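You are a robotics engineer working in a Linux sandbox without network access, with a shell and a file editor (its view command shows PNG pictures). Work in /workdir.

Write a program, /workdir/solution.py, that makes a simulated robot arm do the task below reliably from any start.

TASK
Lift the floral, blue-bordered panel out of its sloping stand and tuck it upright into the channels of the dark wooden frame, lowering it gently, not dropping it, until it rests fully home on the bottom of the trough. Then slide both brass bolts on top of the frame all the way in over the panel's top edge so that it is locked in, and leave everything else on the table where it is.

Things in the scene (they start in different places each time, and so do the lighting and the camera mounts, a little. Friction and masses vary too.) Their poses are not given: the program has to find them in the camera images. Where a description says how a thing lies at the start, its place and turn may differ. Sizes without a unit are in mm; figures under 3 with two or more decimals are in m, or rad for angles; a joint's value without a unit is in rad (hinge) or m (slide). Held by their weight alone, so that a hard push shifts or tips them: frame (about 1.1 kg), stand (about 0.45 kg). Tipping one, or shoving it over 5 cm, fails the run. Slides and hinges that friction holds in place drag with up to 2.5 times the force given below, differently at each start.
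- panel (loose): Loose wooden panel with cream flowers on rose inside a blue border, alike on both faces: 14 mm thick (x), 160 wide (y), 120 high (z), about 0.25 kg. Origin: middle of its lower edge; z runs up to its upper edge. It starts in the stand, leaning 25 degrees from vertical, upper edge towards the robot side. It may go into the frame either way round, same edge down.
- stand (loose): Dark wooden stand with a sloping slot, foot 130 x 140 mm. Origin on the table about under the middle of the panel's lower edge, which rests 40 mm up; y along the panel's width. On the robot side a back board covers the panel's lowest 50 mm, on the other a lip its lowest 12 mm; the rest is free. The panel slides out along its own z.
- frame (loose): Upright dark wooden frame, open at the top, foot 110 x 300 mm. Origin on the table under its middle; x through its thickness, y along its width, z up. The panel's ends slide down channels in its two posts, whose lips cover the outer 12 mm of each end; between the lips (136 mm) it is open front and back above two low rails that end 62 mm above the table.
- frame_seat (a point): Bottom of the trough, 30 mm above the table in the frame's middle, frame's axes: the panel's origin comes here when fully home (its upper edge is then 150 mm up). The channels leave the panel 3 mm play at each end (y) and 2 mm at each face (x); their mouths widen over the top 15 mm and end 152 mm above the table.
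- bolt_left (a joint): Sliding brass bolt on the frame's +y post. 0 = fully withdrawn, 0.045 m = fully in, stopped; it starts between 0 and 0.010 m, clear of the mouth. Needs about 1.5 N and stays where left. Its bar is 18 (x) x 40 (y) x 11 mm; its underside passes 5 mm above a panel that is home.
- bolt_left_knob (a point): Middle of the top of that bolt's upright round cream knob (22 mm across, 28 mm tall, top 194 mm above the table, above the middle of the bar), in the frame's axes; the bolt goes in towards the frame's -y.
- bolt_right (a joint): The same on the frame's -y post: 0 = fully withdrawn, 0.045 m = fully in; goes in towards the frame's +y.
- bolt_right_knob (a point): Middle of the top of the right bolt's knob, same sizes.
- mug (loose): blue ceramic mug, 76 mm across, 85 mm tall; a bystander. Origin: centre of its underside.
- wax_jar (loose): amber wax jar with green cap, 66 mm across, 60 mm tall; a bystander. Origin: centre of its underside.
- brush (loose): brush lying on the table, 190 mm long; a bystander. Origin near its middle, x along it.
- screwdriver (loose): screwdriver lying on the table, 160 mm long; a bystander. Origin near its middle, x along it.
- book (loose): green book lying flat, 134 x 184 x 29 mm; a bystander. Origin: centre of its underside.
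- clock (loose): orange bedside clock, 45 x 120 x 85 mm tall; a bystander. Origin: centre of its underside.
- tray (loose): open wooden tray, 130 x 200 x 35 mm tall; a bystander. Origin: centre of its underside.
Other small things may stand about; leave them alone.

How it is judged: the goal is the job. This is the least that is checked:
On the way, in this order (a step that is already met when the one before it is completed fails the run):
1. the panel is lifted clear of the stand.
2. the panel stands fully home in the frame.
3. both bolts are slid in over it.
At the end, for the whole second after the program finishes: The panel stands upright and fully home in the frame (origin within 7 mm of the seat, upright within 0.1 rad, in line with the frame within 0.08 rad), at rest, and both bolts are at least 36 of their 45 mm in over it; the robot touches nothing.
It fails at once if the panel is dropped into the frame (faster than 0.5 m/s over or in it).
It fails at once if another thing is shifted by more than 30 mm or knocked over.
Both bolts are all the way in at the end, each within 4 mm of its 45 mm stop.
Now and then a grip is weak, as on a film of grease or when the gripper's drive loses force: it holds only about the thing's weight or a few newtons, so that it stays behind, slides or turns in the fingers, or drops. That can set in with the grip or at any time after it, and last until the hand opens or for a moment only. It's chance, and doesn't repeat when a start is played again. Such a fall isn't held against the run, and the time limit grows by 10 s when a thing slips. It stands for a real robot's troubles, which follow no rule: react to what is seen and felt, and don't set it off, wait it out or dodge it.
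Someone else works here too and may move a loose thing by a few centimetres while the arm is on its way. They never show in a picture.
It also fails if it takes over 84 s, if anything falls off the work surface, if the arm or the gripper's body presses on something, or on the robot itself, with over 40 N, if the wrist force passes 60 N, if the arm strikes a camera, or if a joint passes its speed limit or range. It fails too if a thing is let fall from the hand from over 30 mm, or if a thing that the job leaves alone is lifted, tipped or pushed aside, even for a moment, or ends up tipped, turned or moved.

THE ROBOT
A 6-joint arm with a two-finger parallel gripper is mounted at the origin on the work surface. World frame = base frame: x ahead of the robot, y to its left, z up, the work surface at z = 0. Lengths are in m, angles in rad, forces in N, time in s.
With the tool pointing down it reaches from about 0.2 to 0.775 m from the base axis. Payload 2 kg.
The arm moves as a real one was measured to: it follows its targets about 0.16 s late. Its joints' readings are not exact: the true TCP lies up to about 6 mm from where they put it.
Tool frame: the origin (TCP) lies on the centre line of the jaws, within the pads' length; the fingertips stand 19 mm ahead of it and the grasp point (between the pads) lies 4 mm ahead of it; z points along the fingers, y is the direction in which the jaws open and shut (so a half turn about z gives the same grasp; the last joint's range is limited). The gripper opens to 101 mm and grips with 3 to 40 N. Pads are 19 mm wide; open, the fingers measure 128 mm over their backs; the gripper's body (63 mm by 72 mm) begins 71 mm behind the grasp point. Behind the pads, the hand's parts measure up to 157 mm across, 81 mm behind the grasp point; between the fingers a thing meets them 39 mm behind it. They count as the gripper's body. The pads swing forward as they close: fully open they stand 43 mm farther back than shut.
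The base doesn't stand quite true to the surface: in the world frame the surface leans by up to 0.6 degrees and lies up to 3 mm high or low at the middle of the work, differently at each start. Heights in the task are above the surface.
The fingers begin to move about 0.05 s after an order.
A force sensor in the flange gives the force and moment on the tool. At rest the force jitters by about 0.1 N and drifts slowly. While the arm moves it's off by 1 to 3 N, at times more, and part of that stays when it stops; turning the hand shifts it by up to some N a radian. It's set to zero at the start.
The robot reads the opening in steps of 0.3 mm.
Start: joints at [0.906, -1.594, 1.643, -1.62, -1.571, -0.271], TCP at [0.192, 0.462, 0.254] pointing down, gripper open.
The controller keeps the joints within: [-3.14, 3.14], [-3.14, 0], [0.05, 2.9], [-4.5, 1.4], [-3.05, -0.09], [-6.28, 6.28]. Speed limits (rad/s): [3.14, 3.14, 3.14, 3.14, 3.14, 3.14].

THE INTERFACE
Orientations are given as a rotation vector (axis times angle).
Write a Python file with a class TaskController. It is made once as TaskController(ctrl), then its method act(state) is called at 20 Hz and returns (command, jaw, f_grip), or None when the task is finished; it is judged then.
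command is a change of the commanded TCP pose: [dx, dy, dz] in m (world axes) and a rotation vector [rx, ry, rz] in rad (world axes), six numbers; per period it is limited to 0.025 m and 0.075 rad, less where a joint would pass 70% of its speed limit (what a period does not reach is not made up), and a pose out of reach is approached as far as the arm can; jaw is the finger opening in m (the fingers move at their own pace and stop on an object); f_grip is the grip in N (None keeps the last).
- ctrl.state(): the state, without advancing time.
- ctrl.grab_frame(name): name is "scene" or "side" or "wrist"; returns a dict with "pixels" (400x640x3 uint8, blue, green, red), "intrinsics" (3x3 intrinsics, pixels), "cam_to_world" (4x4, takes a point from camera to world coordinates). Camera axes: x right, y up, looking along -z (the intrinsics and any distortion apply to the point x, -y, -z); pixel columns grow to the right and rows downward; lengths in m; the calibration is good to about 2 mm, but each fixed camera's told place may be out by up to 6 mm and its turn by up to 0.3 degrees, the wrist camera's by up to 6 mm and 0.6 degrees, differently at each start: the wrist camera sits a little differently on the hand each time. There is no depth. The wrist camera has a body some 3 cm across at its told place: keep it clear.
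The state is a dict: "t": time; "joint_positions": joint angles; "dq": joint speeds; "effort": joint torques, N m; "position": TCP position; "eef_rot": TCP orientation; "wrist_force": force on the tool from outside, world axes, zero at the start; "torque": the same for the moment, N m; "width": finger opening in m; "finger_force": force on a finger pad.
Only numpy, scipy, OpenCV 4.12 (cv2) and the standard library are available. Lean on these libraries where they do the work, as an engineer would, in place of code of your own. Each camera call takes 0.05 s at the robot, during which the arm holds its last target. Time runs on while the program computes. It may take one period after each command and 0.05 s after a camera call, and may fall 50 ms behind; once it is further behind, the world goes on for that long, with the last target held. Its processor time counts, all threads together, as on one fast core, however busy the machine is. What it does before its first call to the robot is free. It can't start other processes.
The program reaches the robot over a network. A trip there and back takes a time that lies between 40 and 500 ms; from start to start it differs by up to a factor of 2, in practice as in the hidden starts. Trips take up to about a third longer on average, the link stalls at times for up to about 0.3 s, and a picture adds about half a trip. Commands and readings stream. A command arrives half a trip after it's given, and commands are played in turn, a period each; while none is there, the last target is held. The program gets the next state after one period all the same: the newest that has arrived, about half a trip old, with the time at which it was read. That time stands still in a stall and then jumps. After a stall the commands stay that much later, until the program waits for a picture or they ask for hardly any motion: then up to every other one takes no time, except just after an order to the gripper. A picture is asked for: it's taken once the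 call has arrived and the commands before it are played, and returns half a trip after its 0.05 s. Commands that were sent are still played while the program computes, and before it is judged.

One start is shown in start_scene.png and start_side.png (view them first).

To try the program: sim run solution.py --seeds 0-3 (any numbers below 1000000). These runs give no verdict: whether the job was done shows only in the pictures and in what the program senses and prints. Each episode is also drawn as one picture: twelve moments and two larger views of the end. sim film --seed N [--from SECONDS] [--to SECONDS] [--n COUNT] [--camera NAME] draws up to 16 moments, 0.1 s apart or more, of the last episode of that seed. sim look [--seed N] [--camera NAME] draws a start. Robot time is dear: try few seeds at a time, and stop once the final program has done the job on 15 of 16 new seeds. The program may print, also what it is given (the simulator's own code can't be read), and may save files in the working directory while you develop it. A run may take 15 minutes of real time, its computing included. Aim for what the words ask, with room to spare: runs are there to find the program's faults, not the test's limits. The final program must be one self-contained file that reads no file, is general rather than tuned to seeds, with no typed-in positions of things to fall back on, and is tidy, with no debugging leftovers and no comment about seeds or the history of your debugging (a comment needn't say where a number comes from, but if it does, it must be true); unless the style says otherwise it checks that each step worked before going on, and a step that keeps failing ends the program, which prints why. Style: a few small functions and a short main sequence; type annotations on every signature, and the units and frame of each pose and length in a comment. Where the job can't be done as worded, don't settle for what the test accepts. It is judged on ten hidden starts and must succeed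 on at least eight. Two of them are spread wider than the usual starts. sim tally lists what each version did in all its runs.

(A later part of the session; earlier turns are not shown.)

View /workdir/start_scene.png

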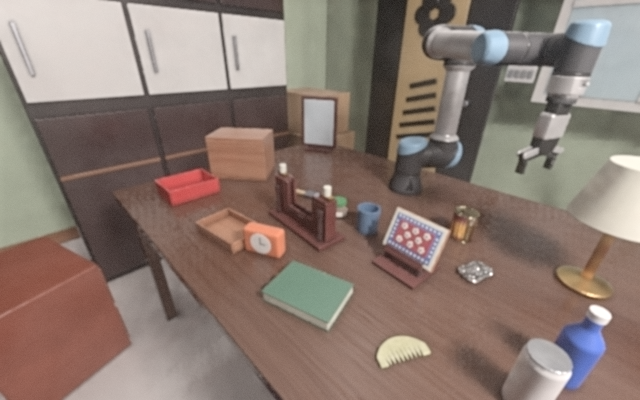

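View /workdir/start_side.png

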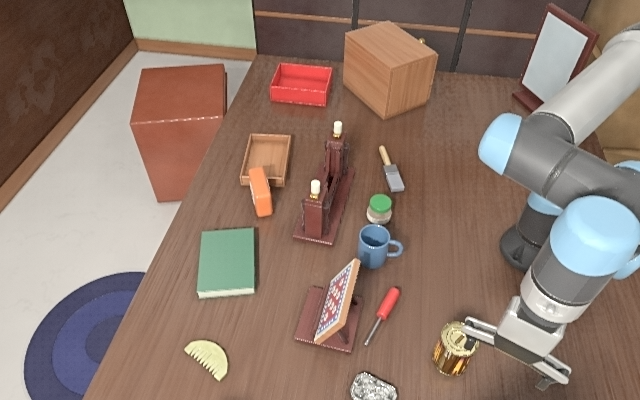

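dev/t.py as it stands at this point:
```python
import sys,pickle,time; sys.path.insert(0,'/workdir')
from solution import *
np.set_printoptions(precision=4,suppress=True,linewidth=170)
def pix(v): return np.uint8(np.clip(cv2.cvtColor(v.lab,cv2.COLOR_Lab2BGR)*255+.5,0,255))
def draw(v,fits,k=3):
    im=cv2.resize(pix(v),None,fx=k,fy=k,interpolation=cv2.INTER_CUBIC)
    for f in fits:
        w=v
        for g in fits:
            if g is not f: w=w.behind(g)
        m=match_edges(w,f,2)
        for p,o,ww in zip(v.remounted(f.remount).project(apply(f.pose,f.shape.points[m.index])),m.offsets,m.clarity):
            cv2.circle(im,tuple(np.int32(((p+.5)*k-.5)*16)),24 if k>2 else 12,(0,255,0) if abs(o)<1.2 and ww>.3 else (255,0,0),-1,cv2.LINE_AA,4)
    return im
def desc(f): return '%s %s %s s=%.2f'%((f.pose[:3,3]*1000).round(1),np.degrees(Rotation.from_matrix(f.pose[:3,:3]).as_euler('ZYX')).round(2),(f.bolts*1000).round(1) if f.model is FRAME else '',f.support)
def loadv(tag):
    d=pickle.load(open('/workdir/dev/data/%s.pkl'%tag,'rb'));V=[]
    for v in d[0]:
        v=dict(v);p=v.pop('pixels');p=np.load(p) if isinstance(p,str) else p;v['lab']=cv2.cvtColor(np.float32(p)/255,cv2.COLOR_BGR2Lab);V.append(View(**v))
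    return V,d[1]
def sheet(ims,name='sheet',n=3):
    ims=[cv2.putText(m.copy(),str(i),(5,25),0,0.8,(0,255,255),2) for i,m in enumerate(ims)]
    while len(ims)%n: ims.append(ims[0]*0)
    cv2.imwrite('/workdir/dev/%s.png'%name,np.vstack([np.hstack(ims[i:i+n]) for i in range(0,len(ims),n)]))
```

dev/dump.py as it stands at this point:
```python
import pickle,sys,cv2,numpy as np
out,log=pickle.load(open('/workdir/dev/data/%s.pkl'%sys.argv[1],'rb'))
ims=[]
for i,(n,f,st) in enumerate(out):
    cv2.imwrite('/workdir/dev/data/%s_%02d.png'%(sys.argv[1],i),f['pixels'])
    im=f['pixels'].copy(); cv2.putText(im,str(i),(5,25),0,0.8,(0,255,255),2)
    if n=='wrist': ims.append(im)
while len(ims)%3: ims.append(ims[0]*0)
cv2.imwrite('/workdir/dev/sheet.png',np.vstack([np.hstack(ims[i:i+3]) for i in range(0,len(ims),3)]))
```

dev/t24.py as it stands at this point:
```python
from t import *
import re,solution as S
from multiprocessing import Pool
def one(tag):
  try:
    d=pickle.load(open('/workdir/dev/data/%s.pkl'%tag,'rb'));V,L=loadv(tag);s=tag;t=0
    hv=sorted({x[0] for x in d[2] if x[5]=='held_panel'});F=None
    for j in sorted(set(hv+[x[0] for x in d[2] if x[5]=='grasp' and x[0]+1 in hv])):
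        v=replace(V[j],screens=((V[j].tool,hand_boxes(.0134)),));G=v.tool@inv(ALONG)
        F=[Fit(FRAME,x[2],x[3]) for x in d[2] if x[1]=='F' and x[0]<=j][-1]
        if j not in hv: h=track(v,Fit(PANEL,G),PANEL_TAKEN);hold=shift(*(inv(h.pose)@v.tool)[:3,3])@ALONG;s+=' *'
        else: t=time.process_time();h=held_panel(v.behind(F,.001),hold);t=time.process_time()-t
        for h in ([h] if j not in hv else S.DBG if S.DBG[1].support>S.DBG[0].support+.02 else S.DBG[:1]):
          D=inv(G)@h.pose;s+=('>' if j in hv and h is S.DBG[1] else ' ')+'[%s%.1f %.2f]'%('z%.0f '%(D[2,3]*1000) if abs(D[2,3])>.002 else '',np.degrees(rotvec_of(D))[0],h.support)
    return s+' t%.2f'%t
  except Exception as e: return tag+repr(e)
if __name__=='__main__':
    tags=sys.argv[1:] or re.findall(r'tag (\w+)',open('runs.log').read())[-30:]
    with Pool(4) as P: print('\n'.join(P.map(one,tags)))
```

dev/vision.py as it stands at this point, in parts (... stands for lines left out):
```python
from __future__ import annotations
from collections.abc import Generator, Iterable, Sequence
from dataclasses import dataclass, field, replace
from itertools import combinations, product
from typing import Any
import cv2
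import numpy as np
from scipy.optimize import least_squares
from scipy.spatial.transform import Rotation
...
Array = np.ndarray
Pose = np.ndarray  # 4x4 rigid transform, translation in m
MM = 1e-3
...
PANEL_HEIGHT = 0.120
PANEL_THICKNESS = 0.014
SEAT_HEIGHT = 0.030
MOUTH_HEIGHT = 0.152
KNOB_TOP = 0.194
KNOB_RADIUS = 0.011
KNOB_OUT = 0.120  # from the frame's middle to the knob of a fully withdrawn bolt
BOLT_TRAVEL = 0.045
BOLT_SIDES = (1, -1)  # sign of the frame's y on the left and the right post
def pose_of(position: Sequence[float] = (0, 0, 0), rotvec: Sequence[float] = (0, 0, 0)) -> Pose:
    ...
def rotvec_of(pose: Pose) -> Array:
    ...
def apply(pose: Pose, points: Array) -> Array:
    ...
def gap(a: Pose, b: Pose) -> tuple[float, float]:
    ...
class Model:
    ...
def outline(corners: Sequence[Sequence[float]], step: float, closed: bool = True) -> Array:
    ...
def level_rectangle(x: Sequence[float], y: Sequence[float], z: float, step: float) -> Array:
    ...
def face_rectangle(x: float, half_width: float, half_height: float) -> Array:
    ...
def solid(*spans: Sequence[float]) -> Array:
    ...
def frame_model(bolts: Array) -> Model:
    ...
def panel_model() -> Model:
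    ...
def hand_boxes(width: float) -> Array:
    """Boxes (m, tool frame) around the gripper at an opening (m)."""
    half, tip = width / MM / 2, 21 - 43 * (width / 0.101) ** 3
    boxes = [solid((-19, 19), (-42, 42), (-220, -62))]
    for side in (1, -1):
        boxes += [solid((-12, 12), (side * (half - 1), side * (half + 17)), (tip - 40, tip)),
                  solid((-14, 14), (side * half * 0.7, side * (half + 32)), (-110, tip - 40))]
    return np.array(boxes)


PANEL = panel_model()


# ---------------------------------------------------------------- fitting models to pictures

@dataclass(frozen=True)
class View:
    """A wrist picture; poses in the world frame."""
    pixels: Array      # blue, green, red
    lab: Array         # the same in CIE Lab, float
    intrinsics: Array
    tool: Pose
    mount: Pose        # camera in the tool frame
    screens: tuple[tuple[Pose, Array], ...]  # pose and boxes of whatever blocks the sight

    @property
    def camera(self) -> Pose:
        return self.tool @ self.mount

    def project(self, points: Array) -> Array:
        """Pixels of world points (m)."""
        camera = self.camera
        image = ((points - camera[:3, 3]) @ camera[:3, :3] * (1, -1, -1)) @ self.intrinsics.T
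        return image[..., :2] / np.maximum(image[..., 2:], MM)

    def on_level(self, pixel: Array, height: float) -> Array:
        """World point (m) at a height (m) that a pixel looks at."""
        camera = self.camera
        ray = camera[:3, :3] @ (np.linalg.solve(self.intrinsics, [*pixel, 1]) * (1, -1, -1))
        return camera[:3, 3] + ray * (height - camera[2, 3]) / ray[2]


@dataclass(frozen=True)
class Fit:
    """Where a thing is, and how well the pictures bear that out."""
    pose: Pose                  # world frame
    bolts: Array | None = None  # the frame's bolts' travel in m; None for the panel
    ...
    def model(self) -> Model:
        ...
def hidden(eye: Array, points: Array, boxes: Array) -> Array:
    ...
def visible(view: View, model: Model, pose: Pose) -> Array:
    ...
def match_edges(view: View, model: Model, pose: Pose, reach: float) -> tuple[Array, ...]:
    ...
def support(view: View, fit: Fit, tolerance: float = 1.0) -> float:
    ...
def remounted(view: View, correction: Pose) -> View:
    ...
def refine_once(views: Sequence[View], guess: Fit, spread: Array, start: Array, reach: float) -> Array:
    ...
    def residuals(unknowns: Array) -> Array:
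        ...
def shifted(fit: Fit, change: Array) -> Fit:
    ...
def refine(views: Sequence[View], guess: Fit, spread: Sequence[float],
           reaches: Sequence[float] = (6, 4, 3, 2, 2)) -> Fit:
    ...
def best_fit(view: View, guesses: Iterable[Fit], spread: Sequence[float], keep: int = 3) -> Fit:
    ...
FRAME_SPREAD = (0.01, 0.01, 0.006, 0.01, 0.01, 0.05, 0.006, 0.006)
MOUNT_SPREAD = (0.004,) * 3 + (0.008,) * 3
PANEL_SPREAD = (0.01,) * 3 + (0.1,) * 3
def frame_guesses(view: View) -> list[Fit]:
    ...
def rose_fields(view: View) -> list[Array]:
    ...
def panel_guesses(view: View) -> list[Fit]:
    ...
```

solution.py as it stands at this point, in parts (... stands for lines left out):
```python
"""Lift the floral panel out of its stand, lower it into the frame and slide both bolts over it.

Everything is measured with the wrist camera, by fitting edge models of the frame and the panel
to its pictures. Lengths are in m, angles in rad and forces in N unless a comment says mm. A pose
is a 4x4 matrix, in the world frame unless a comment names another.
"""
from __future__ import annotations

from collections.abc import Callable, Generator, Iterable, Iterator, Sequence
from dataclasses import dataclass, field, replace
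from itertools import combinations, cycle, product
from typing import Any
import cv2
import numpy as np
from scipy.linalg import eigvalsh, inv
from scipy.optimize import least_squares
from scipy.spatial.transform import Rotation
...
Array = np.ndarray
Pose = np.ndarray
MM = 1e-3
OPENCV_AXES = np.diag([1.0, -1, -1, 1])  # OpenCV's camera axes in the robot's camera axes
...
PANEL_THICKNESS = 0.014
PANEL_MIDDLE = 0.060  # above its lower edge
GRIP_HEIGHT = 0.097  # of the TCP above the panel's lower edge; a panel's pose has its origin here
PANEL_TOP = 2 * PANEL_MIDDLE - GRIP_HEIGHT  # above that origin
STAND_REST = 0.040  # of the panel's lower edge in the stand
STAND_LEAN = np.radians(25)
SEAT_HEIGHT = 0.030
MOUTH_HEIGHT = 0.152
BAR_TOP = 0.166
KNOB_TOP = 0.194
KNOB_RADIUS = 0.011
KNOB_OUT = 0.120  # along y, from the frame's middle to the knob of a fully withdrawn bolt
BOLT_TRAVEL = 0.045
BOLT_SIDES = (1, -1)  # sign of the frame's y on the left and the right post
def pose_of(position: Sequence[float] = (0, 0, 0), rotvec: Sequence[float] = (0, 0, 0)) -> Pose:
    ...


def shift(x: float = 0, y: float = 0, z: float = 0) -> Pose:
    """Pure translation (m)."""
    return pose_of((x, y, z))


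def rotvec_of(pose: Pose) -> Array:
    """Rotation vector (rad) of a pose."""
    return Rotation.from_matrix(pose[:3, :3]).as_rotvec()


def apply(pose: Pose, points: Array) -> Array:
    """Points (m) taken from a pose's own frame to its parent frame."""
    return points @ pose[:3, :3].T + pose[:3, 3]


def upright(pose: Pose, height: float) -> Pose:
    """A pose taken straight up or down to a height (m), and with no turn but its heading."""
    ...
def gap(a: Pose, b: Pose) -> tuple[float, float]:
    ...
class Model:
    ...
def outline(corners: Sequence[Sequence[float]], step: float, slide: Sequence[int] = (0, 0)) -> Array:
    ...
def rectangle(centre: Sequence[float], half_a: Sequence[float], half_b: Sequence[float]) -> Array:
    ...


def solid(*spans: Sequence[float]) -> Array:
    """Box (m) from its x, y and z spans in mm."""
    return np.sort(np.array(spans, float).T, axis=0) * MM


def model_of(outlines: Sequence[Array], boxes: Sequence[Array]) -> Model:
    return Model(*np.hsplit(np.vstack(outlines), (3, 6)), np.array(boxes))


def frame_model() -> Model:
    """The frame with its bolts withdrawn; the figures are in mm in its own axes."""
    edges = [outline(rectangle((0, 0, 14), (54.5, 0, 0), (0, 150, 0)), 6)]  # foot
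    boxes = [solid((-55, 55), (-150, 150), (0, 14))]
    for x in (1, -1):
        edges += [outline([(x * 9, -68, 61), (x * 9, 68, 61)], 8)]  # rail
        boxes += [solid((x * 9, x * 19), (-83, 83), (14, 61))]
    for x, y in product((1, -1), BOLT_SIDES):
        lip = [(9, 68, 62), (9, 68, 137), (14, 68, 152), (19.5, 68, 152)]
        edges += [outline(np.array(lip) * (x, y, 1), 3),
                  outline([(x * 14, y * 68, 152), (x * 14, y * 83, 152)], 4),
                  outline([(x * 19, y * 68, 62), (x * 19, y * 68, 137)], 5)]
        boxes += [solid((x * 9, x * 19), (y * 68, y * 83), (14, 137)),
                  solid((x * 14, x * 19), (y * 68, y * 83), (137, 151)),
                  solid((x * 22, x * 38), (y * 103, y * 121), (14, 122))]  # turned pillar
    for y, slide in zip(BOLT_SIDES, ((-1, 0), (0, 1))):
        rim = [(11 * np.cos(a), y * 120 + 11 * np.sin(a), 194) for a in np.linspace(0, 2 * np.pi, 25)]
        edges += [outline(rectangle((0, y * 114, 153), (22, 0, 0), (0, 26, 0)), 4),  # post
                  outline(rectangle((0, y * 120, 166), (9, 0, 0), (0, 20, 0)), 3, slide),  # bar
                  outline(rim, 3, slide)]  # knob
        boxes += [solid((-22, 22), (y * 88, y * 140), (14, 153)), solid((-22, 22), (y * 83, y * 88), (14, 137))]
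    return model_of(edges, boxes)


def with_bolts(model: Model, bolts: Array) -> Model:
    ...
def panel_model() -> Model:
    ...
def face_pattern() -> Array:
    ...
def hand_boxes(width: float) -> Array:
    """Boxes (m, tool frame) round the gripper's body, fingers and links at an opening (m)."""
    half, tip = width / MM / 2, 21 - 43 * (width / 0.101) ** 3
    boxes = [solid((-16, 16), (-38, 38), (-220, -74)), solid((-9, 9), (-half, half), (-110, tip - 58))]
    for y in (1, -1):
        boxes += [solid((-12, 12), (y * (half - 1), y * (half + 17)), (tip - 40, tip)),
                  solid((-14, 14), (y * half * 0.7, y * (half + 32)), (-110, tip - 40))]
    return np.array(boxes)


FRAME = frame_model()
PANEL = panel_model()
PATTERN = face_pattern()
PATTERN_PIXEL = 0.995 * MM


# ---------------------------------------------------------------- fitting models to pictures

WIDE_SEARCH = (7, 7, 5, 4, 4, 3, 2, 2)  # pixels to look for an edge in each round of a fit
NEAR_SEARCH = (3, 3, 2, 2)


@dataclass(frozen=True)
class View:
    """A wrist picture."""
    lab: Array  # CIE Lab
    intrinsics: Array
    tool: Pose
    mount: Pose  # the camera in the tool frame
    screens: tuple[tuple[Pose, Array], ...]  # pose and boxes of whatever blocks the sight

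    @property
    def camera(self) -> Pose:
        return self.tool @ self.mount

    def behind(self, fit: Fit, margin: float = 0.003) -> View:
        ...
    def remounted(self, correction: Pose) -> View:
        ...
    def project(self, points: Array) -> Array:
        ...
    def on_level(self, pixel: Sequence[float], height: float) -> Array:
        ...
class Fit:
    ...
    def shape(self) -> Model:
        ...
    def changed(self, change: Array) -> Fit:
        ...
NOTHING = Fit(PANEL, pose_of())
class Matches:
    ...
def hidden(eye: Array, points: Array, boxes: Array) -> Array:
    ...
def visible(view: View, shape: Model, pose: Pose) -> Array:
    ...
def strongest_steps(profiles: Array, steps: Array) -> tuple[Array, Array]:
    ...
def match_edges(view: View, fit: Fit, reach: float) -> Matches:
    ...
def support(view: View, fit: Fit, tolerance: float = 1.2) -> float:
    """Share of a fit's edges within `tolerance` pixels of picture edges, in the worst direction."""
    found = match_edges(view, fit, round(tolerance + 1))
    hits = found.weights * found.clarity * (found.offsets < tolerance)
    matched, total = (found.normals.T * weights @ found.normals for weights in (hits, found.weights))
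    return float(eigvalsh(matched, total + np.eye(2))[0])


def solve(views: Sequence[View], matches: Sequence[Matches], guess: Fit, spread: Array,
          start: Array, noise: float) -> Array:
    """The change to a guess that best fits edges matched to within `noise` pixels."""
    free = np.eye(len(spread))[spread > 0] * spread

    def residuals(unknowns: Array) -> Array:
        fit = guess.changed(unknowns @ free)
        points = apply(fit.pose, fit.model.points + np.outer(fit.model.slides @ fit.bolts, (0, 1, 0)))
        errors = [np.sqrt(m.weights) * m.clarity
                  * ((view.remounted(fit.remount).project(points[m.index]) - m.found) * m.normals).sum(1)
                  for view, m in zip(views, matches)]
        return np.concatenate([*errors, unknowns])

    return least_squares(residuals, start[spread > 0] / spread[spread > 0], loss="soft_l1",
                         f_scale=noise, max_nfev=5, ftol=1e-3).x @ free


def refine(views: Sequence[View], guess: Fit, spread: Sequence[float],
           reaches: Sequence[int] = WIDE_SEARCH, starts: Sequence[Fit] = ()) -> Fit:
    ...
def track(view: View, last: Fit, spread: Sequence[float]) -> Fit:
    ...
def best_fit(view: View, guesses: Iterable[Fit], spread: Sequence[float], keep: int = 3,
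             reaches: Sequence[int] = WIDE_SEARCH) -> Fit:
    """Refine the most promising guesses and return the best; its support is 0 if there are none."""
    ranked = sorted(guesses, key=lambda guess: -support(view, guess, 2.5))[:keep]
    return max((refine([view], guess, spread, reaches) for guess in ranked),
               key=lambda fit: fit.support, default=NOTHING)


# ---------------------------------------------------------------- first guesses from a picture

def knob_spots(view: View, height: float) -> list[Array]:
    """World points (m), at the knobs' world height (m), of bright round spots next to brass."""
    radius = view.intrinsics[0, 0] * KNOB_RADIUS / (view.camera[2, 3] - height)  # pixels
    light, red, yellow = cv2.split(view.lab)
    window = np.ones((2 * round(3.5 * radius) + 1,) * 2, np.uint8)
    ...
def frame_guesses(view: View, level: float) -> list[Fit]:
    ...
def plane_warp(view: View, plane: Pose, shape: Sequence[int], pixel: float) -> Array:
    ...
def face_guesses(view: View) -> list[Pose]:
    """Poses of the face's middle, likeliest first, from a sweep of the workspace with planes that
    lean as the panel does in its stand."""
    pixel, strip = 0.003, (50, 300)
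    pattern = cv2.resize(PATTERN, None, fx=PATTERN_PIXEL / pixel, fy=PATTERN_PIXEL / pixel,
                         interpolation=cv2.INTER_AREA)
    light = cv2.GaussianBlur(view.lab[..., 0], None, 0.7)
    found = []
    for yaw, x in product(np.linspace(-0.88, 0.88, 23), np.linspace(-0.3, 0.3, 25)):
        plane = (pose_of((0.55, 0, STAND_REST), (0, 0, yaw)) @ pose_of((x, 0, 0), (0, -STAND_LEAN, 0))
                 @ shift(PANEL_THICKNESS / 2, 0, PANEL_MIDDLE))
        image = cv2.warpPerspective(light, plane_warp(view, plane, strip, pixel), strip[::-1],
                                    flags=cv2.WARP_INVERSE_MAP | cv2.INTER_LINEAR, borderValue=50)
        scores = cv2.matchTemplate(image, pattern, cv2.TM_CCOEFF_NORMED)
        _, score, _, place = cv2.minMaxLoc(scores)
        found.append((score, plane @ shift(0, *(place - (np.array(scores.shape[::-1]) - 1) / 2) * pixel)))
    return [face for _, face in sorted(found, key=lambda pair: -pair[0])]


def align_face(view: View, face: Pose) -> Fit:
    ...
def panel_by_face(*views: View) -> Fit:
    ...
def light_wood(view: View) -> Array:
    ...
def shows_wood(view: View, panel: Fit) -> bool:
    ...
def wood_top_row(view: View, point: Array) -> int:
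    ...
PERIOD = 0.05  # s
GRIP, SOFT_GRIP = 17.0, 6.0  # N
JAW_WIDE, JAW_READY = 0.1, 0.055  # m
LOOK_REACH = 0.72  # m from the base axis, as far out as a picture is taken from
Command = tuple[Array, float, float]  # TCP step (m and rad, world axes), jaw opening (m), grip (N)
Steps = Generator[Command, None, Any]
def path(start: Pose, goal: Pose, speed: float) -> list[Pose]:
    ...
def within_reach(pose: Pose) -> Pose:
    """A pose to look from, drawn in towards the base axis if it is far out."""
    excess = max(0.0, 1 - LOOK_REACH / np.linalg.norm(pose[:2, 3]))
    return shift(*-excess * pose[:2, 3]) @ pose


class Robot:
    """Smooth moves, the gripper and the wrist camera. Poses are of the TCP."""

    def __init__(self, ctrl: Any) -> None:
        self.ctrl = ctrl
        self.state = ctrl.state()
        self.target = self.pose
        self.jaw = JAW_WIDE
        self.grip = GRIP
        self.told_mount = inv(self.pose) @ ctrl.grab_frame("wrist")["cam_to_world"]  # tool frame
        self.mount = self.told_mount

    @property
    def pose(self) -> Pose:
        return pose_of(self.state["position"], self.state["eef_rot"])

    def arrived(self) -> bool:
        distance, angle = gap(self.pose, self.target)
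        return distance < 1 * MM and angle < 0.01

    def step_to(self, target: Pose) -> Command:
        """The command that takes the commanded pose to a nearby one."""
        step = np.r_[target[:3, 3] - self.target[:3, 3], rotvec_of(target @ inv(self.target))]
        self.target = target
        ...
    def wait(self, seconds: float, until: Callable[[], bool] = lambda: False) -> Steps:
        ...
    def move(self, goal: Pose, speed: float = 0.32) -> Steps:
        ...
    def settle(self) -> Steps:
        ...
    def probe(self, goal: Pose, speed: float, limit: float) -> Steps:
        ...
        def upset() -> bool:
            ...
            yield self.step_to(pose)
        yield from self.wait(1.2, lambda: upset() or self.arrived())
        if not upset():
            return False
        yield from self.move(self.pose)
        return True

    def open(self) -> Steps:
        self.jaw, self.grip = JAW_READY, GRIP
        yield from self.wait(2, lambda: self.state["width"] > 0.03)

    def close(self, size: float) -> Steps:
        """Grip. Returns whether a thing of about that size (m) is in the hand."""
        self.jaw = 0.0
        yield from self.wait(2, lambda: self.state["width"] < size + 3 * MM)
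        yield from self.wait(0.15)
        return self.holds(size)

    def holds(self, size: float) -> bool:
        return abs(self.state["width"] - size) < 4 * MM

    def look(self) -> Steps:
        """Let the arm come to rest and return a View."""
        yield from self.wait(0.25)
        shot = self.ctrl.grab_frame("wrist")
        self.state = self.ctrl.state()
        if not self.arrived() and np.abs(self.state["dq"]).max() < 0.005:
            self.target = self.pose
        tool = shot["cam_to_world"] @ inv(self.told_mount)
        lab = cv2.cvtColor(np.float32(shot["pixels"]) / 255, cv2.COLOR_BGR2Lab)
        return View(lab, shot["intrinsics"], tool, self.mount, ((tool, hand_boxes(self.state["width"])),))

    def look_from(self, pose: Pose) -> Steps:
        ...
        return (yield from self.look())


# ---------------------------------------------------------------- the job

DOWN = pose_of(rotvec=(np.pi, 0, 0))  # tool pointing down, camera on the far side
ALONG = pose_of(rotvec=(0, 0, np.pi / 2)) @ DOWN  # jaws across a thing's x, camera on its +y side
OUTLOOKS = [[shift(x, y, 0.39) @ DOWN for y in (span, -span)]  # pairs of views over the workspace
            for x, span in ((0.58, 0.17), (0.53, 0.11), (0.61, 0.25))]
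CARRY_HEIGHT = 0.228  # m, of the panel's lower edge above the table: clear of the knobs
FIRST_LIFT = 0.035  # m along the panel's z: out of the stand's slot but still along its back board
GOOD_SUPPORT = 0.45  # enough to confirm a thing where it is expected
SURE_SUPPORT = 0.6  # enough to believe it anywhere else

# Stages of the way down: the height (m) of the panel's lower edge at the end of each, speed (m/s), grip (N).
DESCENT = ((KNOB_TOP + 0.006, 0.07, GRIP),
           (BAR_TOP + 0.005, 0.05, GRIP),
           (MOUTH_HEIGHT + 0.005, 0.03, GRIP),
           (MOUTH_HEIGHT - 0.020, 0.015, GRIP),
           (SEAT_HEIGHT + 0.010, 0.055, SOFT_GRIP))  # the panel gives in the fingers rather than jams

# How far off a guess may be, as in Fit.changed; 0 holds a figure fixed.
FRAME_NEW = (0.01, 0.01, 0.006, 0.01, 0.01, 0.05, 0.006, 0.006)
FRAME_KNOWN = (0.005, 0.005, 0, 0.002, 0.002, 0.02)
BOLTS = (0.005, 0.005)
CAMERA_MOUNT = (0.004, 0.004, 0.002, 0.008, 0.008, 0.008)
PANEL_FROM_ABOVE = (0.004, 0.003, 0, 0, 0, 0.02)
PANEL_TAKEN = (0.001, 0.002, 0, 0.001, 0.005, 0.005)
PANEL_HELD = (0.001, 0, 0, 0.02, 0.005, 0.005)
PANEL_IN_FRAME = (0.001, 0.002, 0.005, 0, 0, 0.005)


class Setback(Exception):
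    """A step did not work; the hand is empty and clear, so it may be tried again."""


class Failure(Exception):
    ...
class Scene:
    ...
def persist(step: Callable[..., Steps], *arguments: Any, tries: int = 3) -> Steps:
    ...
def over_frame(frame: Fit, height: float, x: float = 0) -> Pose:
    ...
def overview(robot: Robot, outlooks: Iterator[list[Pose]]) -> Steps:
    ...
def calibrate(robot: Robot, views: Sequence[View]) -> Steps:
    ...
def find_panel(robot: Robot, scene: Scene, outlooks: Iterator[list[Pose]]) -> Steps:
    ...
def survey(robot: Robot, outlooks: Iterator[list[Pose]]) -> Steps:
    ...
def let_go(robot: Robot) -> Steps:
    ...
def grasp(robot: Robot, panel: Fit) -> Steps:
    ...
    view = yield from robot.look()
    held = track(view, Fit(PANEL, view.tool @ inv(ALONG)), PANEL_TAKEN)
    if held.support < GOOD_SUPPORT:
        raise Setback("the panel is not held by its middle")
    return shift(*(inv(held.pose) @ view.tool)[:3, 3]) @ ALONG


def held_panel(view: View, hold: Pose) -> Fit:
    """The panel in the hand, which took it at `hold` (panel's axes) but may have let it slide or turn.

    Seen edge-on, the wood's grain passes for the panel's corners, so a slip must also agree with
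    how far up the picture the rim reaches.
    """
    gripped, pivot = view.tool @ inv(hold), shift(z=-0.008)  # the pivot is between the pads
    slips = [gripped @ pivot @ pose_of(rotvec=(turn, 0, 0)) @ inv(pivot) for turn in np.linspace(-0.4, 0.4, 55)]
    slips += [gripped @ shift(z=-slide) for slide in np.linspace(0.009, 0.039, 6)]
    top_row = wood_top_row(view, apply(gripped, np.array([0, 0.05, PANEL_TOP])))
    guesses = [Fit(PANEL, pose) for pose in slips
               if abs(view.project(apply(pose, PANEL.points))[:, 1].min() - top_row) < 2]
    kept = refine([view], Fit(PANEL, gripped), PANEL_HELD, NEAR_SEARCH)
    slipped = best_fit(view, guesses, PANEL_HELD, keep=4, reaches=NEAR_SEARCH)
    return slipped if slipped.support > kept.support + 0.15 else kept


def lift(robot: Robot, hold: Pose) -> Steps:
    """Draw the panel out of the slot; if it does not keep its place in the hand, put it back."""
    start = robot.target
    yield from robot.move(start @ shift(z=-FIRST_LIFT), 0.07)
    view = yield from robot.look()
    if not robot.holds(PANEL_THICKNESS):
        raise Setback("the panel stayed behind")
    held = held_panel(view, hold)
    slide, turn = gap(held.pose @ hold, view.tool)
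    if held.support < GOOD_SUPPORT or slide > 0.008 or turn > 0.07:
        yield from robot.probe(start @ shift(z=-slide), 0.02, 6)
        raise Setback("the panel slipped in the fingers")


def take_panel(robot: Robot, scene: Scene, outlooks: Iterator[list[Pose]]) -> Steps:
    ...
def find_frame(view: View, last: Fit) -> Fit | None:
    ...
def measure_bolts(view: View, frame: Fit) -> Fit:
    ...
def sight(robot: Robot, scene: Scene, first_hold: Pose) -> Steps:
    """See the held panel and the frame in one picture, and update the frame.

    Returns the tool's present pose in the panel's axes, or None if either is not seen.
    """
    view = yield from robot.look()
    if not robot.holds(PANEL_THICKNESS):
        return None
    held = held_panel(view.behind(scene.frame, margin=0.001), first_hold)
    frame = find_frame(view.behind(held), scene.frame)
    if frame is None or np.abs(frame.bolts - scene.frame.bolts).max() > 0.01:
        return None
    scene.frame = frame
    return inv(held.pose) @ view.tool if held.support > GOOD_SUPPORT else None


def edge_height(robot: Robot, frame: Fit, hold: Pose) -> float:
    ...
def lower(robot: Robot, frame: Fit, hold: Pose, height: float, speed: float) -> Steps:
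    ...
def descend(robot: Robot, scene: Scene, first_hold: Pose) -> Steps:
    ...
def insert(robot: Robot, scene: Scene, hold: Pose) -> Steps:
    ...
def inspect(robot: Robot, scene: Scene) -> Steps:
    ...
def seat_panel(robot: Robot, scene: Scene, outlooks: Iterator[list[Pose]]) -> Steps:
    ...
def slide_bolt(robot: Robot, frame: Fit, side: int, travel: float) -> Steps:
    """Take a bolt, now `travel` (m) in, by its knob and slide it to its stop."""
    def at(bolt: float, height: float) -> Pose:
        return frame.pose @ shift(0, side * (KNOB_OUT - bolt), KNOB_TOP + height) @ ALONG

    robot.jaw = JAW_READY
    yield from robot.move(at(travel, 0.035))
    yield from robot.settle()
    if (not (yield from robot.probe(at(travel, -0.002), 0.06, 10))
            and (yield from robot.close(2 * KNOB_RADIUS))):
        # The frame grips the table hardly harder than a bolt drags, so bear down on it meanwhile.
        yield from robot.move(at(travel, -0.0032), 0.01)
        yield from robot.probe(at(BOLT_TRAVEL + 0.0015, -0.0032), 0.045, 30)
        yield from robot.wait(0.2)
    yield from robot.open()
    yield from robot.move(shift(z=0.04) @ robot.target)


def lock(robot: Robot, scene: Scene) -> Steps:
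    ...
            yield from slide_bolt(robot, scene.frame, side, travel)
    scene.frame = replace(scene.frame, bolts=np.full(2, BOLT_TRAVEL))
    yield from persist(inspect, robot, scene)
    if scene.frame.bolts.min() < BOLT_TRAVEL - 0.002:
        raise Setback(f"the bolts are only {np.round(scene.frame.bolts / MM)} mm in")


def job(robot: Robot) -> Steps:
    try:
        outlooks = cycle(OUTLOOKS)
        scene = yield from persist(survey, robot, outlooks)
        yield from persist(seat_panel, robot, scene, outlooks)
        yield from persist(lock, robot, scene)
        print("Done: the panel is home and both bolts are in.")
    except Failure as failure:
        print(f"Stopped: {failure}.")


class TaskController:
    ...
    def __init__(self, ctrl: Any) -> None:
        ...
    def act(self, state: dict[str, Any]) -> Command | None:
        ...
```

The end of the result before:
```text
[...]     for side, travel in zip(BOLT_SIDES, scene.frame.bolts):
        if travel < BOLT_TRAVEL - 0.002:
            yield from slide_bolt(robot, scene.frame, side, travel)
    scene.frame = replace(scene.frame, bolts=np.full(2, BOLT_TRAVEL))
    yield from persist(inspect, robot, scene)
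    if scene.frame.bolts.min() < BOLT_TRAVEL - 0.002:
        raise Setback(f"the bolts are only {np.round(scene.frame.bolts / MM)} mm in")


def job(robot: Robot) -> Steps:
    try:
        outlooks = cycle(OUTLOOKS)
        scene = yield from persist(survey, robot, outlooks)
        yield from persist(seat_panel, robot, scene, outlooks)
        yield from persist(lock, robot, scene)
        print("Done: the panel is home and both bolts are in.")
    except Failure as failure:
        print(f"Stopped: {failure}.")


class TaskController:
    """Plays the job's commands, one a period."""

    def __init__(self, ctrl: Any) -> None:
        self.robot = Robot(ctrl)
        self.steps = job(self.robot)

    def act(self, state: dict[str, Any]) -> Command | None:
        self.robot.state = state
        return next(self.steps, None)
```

```bash
cd /workdir && sed -i 's/scene.frame.bolts).max() > 0.01:/scene.frame.bolts).max() > 0.015:/' solution.py && cd dev && cat > t25.py <<'E'
from t import *
import re,solution as S, v4b
from multiprocessing import Pool
def one(tag):
  try:
    d=pickle.load(open('/workdir/dev/data/%s.pkl'%tag,'rb'));V,L=loadv(tag);s=tag
    j=min(x[0] for x in d[2] if x[5]=='held_panel');v=V[j-1]
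    h=track(v,Fit(PANEL,v.tool@inv(ALONG)),PANEL_TAKEN);hold=shift(*(inv(h.pose)@v.tool)[:3,3])@ALONG;v=V[j]
    for M in (S,v4b):
        s+='  |'
        for sl in (0,.006,.010,.015,.02,.03):
            H=shift(z=-sl)@hold;h=M.held_panel(M.View(**v.__dict__),H);s+=' %2.0f(%.0f)'%(gap(h.pose@H,v.tool)[0]*1000,h.support*100)
    return s
  except Exception as e: return tag+repr(e)
if __name__=='__main__':
    tags=sys.argv[1:] or re.findall(r'tag (\w+)',open('runs.log').read())[-30:]
    with Pool(4) as P: print('\n'.join(P.map(one,tags)))
E
OPENBLAS_NUM_THREADS=1 python3 t25.py
```

```text
058b  |  0(92)  1(80)  9(93) 15(92) 21(89) 27(89)  |  0(89)  1(70)  7(89) 11(79) 17(89) 27(89)
74c4  | 39(92) 39(91) 33(77)  2(11)  0(19)  1(23)  | 33(91) 39(87) 43(87) 48(87) 53(86) 58(74)
677c  |  0(94)  9(88)  9(94) 15(94) 21(92) 27(90)  |  0(94)  5(94)  9(94) 14(94) 19(94) 29(94)
fcbd  |  0(87)  0(86)  1(84) 15(87) 21(87) 27(89)  |  0(86)  0(86)  1(74)  9(87) 14(87) 25(86)
498f  |  0(87)  9(89)  9(87) 15(87) 21(87)  1(51)  |  0(88)  5(87)  9(87) 14(87) 20(87) 29(91)
31c5  |  0(93)  1(92)  1(71)  2(54) 15(69) 21(67)  |  0(92)  1(72)  8(92) 13(92) 18(92) 28(92)
984b  |  0(95)  1(95)  1(68)  2(73)  2(65)  1(40)  |  0(95)  0(73)  5(94) 10(76) 15(95) 26(95)
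70c1UnpicklingError('pickle data was truncated')
d240  |  0(92)  9(91)  9(94) 15(92) 21(90) 33(91)  |  0(93)  1(64)  8(91) 13(91) 18(91) 27(86)
73aa  |  0(92)  9(87)  1(87)  2(81) 21(90) 27(93)  |  0(90)  0(72)  6(95) 11(95) 16(95) 26(95)
89db  |  0(82)  9(90)  9(89) 15(82) 21(90) 33(90)  |  0(84)  1(72)  9(89) 13(88) 18(88) 29(89)
8aee  |  0(90)  9(87)  9(87) 15(90) 21(86) 27(88)  |  0(86)  0(67)  6(94) 11(94) 16(94) 26(94)
6736  |  0(94)  1(75)  1(76)  2(58)  3(60)  0(31)  |  0(94)  1(75)  8(94) 13(94) 18(94) 28(94)
dfa3  |  0(89)  0(90)  1(76)  9(90) 15(90) 27(93)  |  0(94)  0(89)  1(80) 10(89) 15(90) 24(89)
f5a1  |  0(79)  9(78)  1(86) 15(79)  9(82)  0(32)  |  0(82)  1(60)  8(81) 13(81) 18(81) 28(81)
486b  |  0(83)  1(60)  2(60)  0(53)  1(50)  2(50)  |  0(84)  6(84) 10(84) 15(84) 20(84) 30(84)
5db0  |  0(95)  9(94) 15(91) 15(95) 21(95) 33(94)  |  0(90)  0(63)  7(72) 13(90) 18(90) 28(90)
db88  |  0(72)  0(80)  1(93)  2(78)  9(88) 21(89)  |  0(68)  0(84)  1(94)  9(84) 14(84) 24(84)
029c  |  0(95)  1(95)  9(91)  9(95) 21(94) 33(92)  |  0(95)  1(95)  8(95) 13(95) 18(91) 28(95)
753f  |  0(83)  0(56)  1(66)  2(65)  2(54)  2(36)  |  0(84)  0(75)  6(84) 10(75) 16(84) 25(84)
bc0a  |  0(77)  9(86) 15(86) 21(85) 27(85) 33(86)  |  0(81)  6(80) 10(81) 14(79) 21(87) 30(74)
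342f  |  0(90)  0(86)  1(71)  2(69)  2(63)  2(57)  |  0(90)  0(80)  5(90) 10(90) 15(95) 25(90)
4a58  |  0(90)  0(90)  1(75)  2(74)  2(64)  2(57)  |  0(90)  0(90)  5(91) 10(91) 15(91) 25(91)
2145  |  0(91)  9(87)  9(92) 15(91) 21(91) 27(93)  |  0(92)  1(58)  7(89) 12(89) 17(89) 27(89)
fb6eValueError('min() iterable argument is empty')
d4fdValueError('min() iterable argument is empty')
379e  |  0(95)  0(90)  1(83)  2(85) 21(90) 33(92)  |  0(95)  0(89)  1(86)  8(88) 13(88) 23(88)
acab  |  0(92)  1(80)  1(89)  2(81) 21(91) 21(87)  |  0(92)  0(84)  1(86)  9(84) 14(84) 24(84)
2d30  |  0(88)  0(85)  1(78) 15(88) 21(84) 27(91)  |  0(88)  0(85)  6(87) 10(93) 16(87) 26(87)
356e  |  0(93)  9(88)  9(93) 15(93) 21(93) 27(94)  |  0(93)  1(70)  8(94) 13(94) 18(94) 28(94)
```

```bash
cd /workdir && python3 - <<'E'
s=open('solution.py').read()
def rep(a,b,n=1):
    global s
    assert s.count(a)==n,(a,s.count(a))
    s=s.replace(a,b)
a=s.index("def held_panel(");b=s.index("def lift(")
s=s[:a]+'''def slid_panel(view: View, gripped: Pose) -> Fit:
    """The panel in the hand, at the pose it was gripped in or else slid down from there."""
    slid = track(view, Fit(PANEL, gripped), PANEL_SLID)
    if slid.support < 0.7:
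        guesses = [Fit(PANEL, gripped @ shift(z=-slide)) for slide in (0.012, 0.024, 0.036)]
        far = best_fit(view, guesses, PANEL_SLID)
        slid = far if far.support > slid.support + 0.1 else slid
    if (inv(gripped) @ slid.pose)[2, 3] < -0.005:  # the view cannot tell less than that from none
        return slid
    return refine([view], Fit(PANEL, gripped), PANEL_HELD, NEAR_SEARCH)


def turned_panel(view: View, gripped: Pose) -> Fit:
    """The panel in the hand, turned between the pads from the pose it was gripped in.

    The wood's grain passes for corners, so the turn must agree with how far the rim is seen to reach.
    """
    top_row = wood_top_row(view, apply(gripped, np.array([0, 0.05, PANEL_TOP])))
    poses = [gripped @ pose_of((0, 0, -0.008), (turn, 0, 0)) @ shift(z=0.008)
             for turn in np.linspace(-0.4, 0.4, 55)]
    guesses = [Fit(PANEL, pose) for pose in poses
               if abs(view.project(apply(pose, PANEL.points))[:, 1].min() - top_row) < 2]
    return best_fit(view, guesses, PANEL_HELD, keep=4, reaches=NEAR_SEARCH)


def held_panel(view: View, hold: Pose) -> Fit:
    """The panel in the hand, which took it at `hold` (panel's axes) but may have let it slip."""
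    gripped = view.tool @ inv(hold)
    straight, turned = slid_panel(view, gripped), turned_panel(view, gripped)
    return turned if turned.support > straight.support + 0.1 else straight


'''+s[b:]
rep("PANEL_IN_FRAME =","PANEL_SLID = (0, 0, 0.004, 0.02, 0.005, 0.005)\nPANEL_IN_FRAME =")
open('solution.py','w').write(s)
E
cd dev; OPENBLAS_NUM_THREADS=1 python3 t25.py; python3 - <<'E'
s=open('t24.py').read()
a=s.index("        for h in (");b=s.index("    return s+")
s=s[:a]+"        D=inv(G)@h.pose;s+=' [%s%.1f %.2f]'%('z%.0f '%(D[2,3]*1000) if abs(D[2,3])>.002 else '',np.degrees(rotvec_of(D))[0],h.support)\n"+s[b:]
open('t24.py','w').write(s)
E
OPENBLAS_NUM_THREADS=1 python3 t24.py
```

```text
058b  |  0(92)  1(80)  6(84) 11(89) 17(89) 27(89)  |  0(89)  1(70)  7(89) 11(79) 17(89) 27(89)
74c4  | 33(91) 39(87) 43(86) 48(87) 53(91) 63(91)  | 33(91) 39(87) 43(87) 48(87) 53(86) 58(74)
677c  |  0(94)  5(94)  9(94) 14(94) 19(94) 29(94)  |  0(94)  5(94)  9(94) 14(94) 19(94) 29(94)
fcbd  |  0(87)  0(86)  1(84)  9(87) 14(87) 25(86)  |  0(86)  0(86)  1(74)  9(87) 14(87) 25(86)
498f  |  0(87)  5(87)  9(87) 14(87) 19(88) 29(91)  |  0(88)  5(87)  9(87) 14(87) 20(87) 29(91)
31c5  |  0(93)  1(92)  8(92) 13(92) 18(92) 28(92)  |  0(92)  1(72)  8(92) 13(92) 18(92) 28(92)
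984b  |  0(95)  1(95)  5(94) 10(85) 16(95) 25(95)  |  0(95)  0(73)  5(94) 10(76) 15(95) 26(95)
70c1UnpicklingError('pickle data was truncated')
d240  |  0(92)  1(64)  8(90) 13(91) 18(91) 27(86)  |  0(93)  1(64)  8(91) 13(91) 18(91) 27(86)
73aa  |  0(92)  1(71)  6(95) 11(95) 16(95) 26(95)  |  0(90)  0(72)  6(95) 11(95) 16(95) 26(95)
89db  |  0(82)  1(72)  8(88) 13(88) 18(88) 28(88)  |  0(84)  1(72)  9(89) 13(88) 18(88) 29(89)
8aee  |  0(90)  1(67)  6(94) 11(93) 16(94) 26(93)  |  0(86)  0(67)  6(94) 11(94) 16(94) 26(94)
6736  |  0(94)  1(75)  8(94) 13(94) 18(94) 28(94)  |  0(94)  1(75)  8(94) 13(94) 18(94) 28(94)
dfa3  |  0(89)  0(90)  1(76)  9(89) 15(90) 24(89)  |  0(94)  0(89)  1(80) 10(89) 15(90) 24(89)
f5a1  |  0(79)  1(73)  8(81) 13(81) 18(81) 28(81)  |  0(82)  1(60)  8(81) 13(81) 18(81) 28(81)
486b  |  0(83)  6(84) 10(84) 15(84) 20(84) 30(84)  |  0(84)  6(84) 10(84) 15(84) 20(84) 30(84)
5db0  |  0(95)  1(62)  7(81) 12(90) 18(90) 27(72)  |  0(90)  0(63)  7(72) 13(90) 18(90) 28(90)
db88  |  0(72)  0(80)  1(93)  9(79) 14(84) 24(84)  |  0(68)  0(84)  1(94)  9(84) 14(84) 24(84)
029c  |  0(95)  1(95)  8(95) 13(95) 18(91) 28(95)  |  0(95)  1(95)  8(95) 13(95) 18(91) 28(95)
753f  |  0(83)  0(70)  6(83) 10(75) 16(61) 17(62)  |  0(84)  0(75)  6(84) 10(75) 16(84) 25(84)
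bc0a  |  0(77)  6(81) 10(81) 14(73) 22(87) 30(77)  |  0(81)  6(80) 10(81) 14(79) 21(87) 30(74)
342f  |  0(90)  0(86)  5(90) 10(90) 15(90) 25(90)  |  0(90)  0(80)  5(90) 10(90) 15(95) 25(90)
4a58  |  0(90)  0(90)  5(91) 10(91) 15(91) 25(91)  |  0(90)  0(90)  5(91) 10(91) 15(91) 25(91)
2145  |  0(91)  1(85)  7(89) 12(89) 17(89) 27(89)  |  0(92)  1(58)  7(89) 12(89) 17(89) 27(89)
fb6eValueError('min() iterable argument is empty')
d4fdValueError('min() iterable argument is empty')
379e  |  0(95)  0(90)  1(83)  8(88) 13(88) 23(88)  |  0(95)  0(89)  1(86)  8(88) 13(88) 23(88)
acab  |  0(92)  1(80)  1(89)  9(84) 14(84) 24(84)  |  0(92)  0(84)  1(86)  9(84) 14(84) 24(84)
2d30  |  0(88)  0(85)  6(87) 11(87) 16(87) 26(87)  |  0(88)  0(85)  6(87) 10(93) 16(87) 26(87)
356e  |  0(93)  1(61)  8(94) 13(94) 18(94) 28(94)  |  0(93)  1(70)  8(94) 13(94) 18(94) 28(94)
058b * [0.3 0.89] [0.6 0.92] [0.6 0.93] t0.13
74c4 * [-0.0 0.93] [z-32 0.1 0.92] * [-0.0 0.82] [0.0 0.77] [0.2 0.87] t0.15
677c * [0.3 0.94] [0.5 0.94] [0.5 0.95] [0.5 0.95] t0.14
fcbd * [0.1 0.88] [0.3 0.87] [0.4 0.90] [0.3 0.90] [0.3 0.86] [0.4 0.92] [0.3 0.90] t0.14
498f * [0.3 0.89] [0.6 0.87] [0.6 0.89] [0.6 0.86] t0.13
31c5 * [0.1 0.92] [0.4 0.93] [z-15 -0.0 0.70] [0.3 0.66] [0.4 0.85] [0.3 0.70] [0.2 0.80] t0.28
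984b * [0.1 0.95] [0.4 0.95] [0.5 0.95] [0.5 0.95] t0.10
70c1UnpicklingError('pickle data was truncated')
d240 * [0.2 0.91] [0.5 0.92] [0.6 0.87] [0.6 0.88] t0.14
73aa * [0.1 0.92] [0.3 0.92] [0.3 0.95] [0.3 0.95] [0.3 0.93] [0.3 0.95] [0.3 0.94] t0.13
89db * [0.0 0.87] [-0.0 0.82] [0.0 0.69] [0.0 0.82] [0.0 0.68] [0.0 0.69] [0.1 0.65] t0.15
8aee * [0.0 0.83] [0.3 0.90] [0.4 0.91] [0.4 0.91] t0.15
6736 * [0.0 0.90] [0.2 0.94] [0.2 0.90] [0.2 0.90] t0.14
dfa3 * [0.0 0.88] [0.3 0.89] [0.5 0.91] [0.3 0.89] [0.4 0.76] [0.4 0.95] [0.4 0.91] t0.13
f5a1 * [-0.0 0.78] [-0.1 0.79] [-0.0 0.88] [-0.1 0.90] t0.14
486b * [0.1 0.89] [0.4 0.83] [0.4 0.86] [0.4 0.88] t0.14
5db0 * [0.1 0.90] [0.3 0.95] [0.4 0.95] [0.4 0.90] t0.15
db88 * [0.0 0.88] [0.2 0.72] [0.3 0.61] [0.3 0.61] t0.15
029c * [0.2 0.95] [0.5 0.95] [0.6 0.95] [0.6 0.95] t0.04
753f * [0.0 0.84] [0.3 0.83] [0.3 0.84] [0.3 0.85] t0.13
bc0a * [0.0 0.82] [0.1 0.77] [0.3 0.77] [0.2 0.75] t0.15
342f * [0.4 0.95] [0.7 0.90] [0.8 0.93] [0.8 0.94] [-5.1 0.83] [-5.4 0.89] [-5.5 0.89] [-8.3 0.86] [-10.0 0.87] [-10.5 0.88] t0.31
4a58 * [0.2 0.91] [0.5 0.90] [0.4 0.94] [0.4 0.90] [0.4 0.90] [0.4 0.95] [0.6 0.95] [0.4 0.95] [0.4 0.90] [0.4 0.90] [0.4 0.90] [0.4 0.85] [1.4 0.78] t0.04
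2145 * [0.0 0.92] [0.1 0.91] [0.1 0.95] [0.1 0.95] [0.1 0.94] [0.1 0.94] [-2.4 0.89] [-2.4 0.91] [-2.6 0.88] [-2.6 0.88] [-2.6 0.88] [-2.7 0.89] [-1.6 0.85] t0.07
fb6e t0.00
d4fd t0.00
379e * [0.1 0.94] [0.3 0.95] [0.4 0.95] [0.4 0.95] [0.4 0.95] [0.4 0.94] [4.5 0.86] [1.4 0.80] [1.1 0.79] [1.2 0.77] [1.0 0.77] [4.4 0.79] [-0.1 0.51] t0.07
acab * [0.0 0.92] [0.1 0.92] [0.3 0.92] [0.3 0.92] [0.3 0.92] [0.2 0.92] [0.2 0.80] [0.1 0.92] [0.1 0.92] [0.1 0.93] [0.1 0.93] [0.1 0.94] [1.2 0.89] t0.04
2d30 * [0.0 0.87] [0.1 0.88] [0.1 0.90] [0.1 0.89] [0.1 0.89] [0.1 0.89] [z-12 4.1 0.76] [z-12 4.0 0.74] [z-12 4.1 0.77] [z-18 3.9 0.69] [4.6 0.56] [0.2 0.63] [3.1 0.03] t0.18
356e * [0.1 0.92] [0.3 0.93] [0.3 0.90] [0.3 0.90] [0.3 0.94] [0.3 0.90] [7.6 0.80] [7.8 0.80] [5.6 0.71] [7.7 0.83] [7.8 0.83] [13.1 0.81] [z-27 -0.2 0.54] [13.5 0.72] [z-22 -0.9 0.50] [13.4 0.71] [20.0 0.81] [-0.4 0.09] [z-123 -0.7 0.21] [-1.6 0.13] [-0.4 0.05] [-0.3 0.06] t0.17
```

```bash
cd /workdir && python3 - <<'E'
s=open('solution.py').read()
def rep(a,b,n=1):
    global s
    assert s.count(a)==n,(a,s.count(a))
    s=s.replace(a,b)
rep('''        rim = [(11 * np.cos(a), y * 120 + 11 * np.sin(a), 194) for a in np.linspace(0, 2 * np.pi, 25)]
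''','''        rim = [(11 * np.cos(a), y * 120 + 11 * np.sin(a), 194) for a in np.linspace(0, 2 * np.pi, 25)]
''')
rep('''        boxes += [solid((-22, 22), (y * 88, y * 140), (14, 153)), solid((-22, 22), (y * 83, y * 88), (14, 137))]
''','''        boxes += [solid((-22, 22), (y * 88, y * 140), (14, 153)),
                  solid((-22, 22), (y * 83, y * 88), (14, 137))]
''')
rep('''        print("Done: the panel is home and both bolts are in.")''','''        print(f"Done: the panel is home and the bolts are {np.round(scene.frame.bolts / MM)} mm in.")''')
rep('''def job(robot: Robot) -> Steps:
    try:
        outlooks = cycle(OUTLOOKS)
''','''def job(robot: Robot) -> Steps:
    """The main sequence."""
    outlooks = cycle(OUTLOOKS)
    try:
''')
rep('''def model_of(outlines: Sequence[Array], boxes: Sequence[Array]) -> Model:
''','''def model_of(outlines: Sequence[Array], boxes: Sequence[Array]) -> Model:
    """Model from outlines and boxes (m, in the thing's own frame)."""
''')
rep('''        tool: Pose
''' if False else "    tool: Pose\n    mount","    tool: Pose  # the TCP when it was taken\n    mount")
rep("    pose: Pose\n    bolts","    pose: Pose  # world frame\n    bolts")
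rep('''    def camera(self) -> Pose:
''','''    def camera(self) -> Pose:
        """The camera in the world frame."""
''')
rep('''    def pose(self) -> Pose:
''','''    def pose(self) -> Pose:
        """The TCP in the world frame, as last read."""
''')
rep('''    def arrived(self) -> bool:
''','''    def arrived(self) -> bool:
        """Whether the TCP is at its target."""
''')
rep('''    def open(self) -> Steps:
''','''    def open(self) -> Steps:
        """Open the jaws far enough to let go of the panel or a knob."""
''')
rep('''    def holds(self, size: float) -> bool:
''','''    def holds(self, size: float) -> bool:
        """Whether the jaws stand at about that opening (m)."""
''')
rep('''    def at(bolt: float, height: float) -> Pose:
''','''    def at(bolt: float, height: float) -> Pose:
        """The TCP at a height (m) above the knob's top when the bolt is `bolt` (m) in."""
''')
rep("        self.target = self.pose\n        self.jaw = JAW_WIDE","        self.target = self.pose  # as commanded, world frame\n        self.jaw = JAW_WIDE")
rep("        self.mount = self.told_mount\n","        self.mount = self.told_mount  # as calibrated, tool frame\n")
rep("PATTERN_PIXEL = 0.995 * MM\n","PATTERN_PIXEL = 0.995 * MM  # m\n")
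rep("    pixel, strip = 0.003, (50, 300)\n","    pixel, strip = 0.003, (50, 300)  # m; rows and columns\n")
rep("# pairs of views over the workspace","# pairs of TCP poses over the workspace")
rep("# How far off a guess may be, as in Fit.changed;","# How far off a guess may be (m, rad), as in Fit.changed;")
rep('''def solve(views''','''def solve(views''')
rep('''Everything is measured with the wrist camera, by fitting edge models of the frame and the panel
to its pictures. Lengths are in m, angles in rad and forces in N unless a comment says mm. A pose
is a 4x4 matrix, in the world frame unless a comment names another.''','''Everything is measured with the wrist camera, by fitting the panel's pattern and edge models of the
frame and the panel to its pictures. Lengths are in m, angles in rad and forces in N unless a comment
says mm. A pose is a 4x4 matrix, in the world frame unless a comment names another.''')
rep('''    def residuals(unknowns: Array) -> Array:
''','''    def residuals(unknowns: Array) -> Array:
        """Pixel errors across the edges, then the unknowns as shares of their spreads."""
''')
rep("# ---------------------------------------------------------------- first guesses from a picture","# ---------------------------------------------------------------- finding things in a picture")
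open('solution.py','w').write(s)
import ast
t=ast.parse(s)
for n in ast.walk(t):
    if isinstance(n,ast.FunctionDef):
        if n.returns is None or any(a.annotation is None and a.arg!='self' for a in n.args.args+n.args.kwonlyargs): print('ann',n.name)
        if not ast.get_docstring(n): print('nodoc',n.name)
import re
names=set(re.findall(r'^(?:def |class )?([A-Za-z_]+)\b(?=\(| =|:|,)',s,re.M))
print([n for n in names if len(re.findall(r'\b%s\b'%n,s))<2])
for n in 'Callable Generator Iterable Iterator Sequence dataclass field replace combinations cycle product Any eigvalsh least_squares Rotation'.split():
    if len(re.findall(r'\b%s\b'%n,s))<2: print('unused',n)
E
awk 'length>110{print FNR": "length}' solution.py; wc -l solution.py; cp solution.py dev/v5.py; sim run solution.py --seeds 40-47 2>&1 | cut -c1-230
```

```text
nodoc shape
nodoc __init__
nodoc __init__
nodoc act
nodoc upset
['TaskController']
968 solution.py
seed 40: ran (78.19 s, 3.91 s of it while the program computed)
  peaks (forces smoothed over 0.04 s; joint_speed as a share of its limit): {'wrist_N': 17.37, 'joint_speed': 0.33}
  printed:
    take_panel: the panel slipped in the fingers
    take_panel: the panel slipped in the fingers
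    Done: the panel is home and the bolts are [45. 46.] mm in.
seed 41: ran (70.18 s, 3.99 s of it while the program computed)
  peaks (forces smoothed over 0.04 s; joint_speed as a share of its limit): {'wrist_N': 17.46, 'joint_speed': 0.4}; upsets: ['frame was moved 15 mm at 10.3 s']
  printed:
    take_panel: the panel slipped in the fingers
    insert: looking for the frame again
    Done: the panel is home and the bolts are [45. 45.] mm in.
seed 42: ran (53.19 s, 2.56 s of it while the program computed)
  peaks (forces smoothed over 0.04 s; joint_speed as a share of its limit): {'wrist_N': 16.94, 'joint_speed': 0.36}
  printed:
    Done: the panel is home and the bolts are [45. 45.] mm in.
seed 43: ran (53.48 s, 3.04 s of it while the program computed)
  peaks (forces smoothed over 0.04 s; joint_speed as a share of its limit): {'wrist_N': 20.02, 'joint_speed': 0.4}
  printed:
    Done: the panel is home and the bolts are [45. 45.] mm in.
seed 44: ran (54.86 s, 3.67 s of it while the program computed)
  peaks (forces smoothed over 0.04 s; joint_speed as a share of its limit): {'wrist_N': 15.15, 'joint_speed': 0.42}
  printed:
    Done: the panel is home and the bolts are [45. 45.] mm in.
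seed 45: ran (53.16 s, 3.8 s of it while the program computed)
  peaks (forces smoothed over 0.04 s; joint_speed as a share of its limit): {'wrist_N': 18.85, 'joint_speed': 0.38}
  printed:
    Done: the panel is home and the bolts are [45. 45.] mm in.
seed 46: ran (53.8 s, 3.13 s of it while the program computed)
  peaks (forces smoothed over 0.04 s; joint_speed as a share of its limit): {'wrist_N': 15.37, 'joint_speed': 0.45}
  printed:
    Done: the panel is home and the bolts are [45. 45.] mm in.
seed 47: ran (52.28 s, 2.94 s of it while the program computed)
  peaks (forces smoothed over 0.04 s; joint_speed as a share of its limit): {'wrist_N': 15.43, 'joint_speed': 0.37}
  printed:
    Done: the panel is home and the bolts are [45. 45.] mm in.
seed 40 drawn, picture: /workdir/pics/film_59_40.png
seed 41 drawn, picture: /workdir/pics/film_59_41.png
seed 42 drawn, picture: /workdir/pics/film_59_42.png
seed 43 drawn, picture: /workdir/pics/film_59_43.png
seed 44 drawn, picture: /workdir/pics/film_59_44.png
seed 45 drawn, picture: /workdir/pics/film_59_45.png
seed 46 drawn, picture: /workdir/pics/film_59_46.png
seed 47 drawn, picture: /workdir/pics/film_59_47.png
8 run
```

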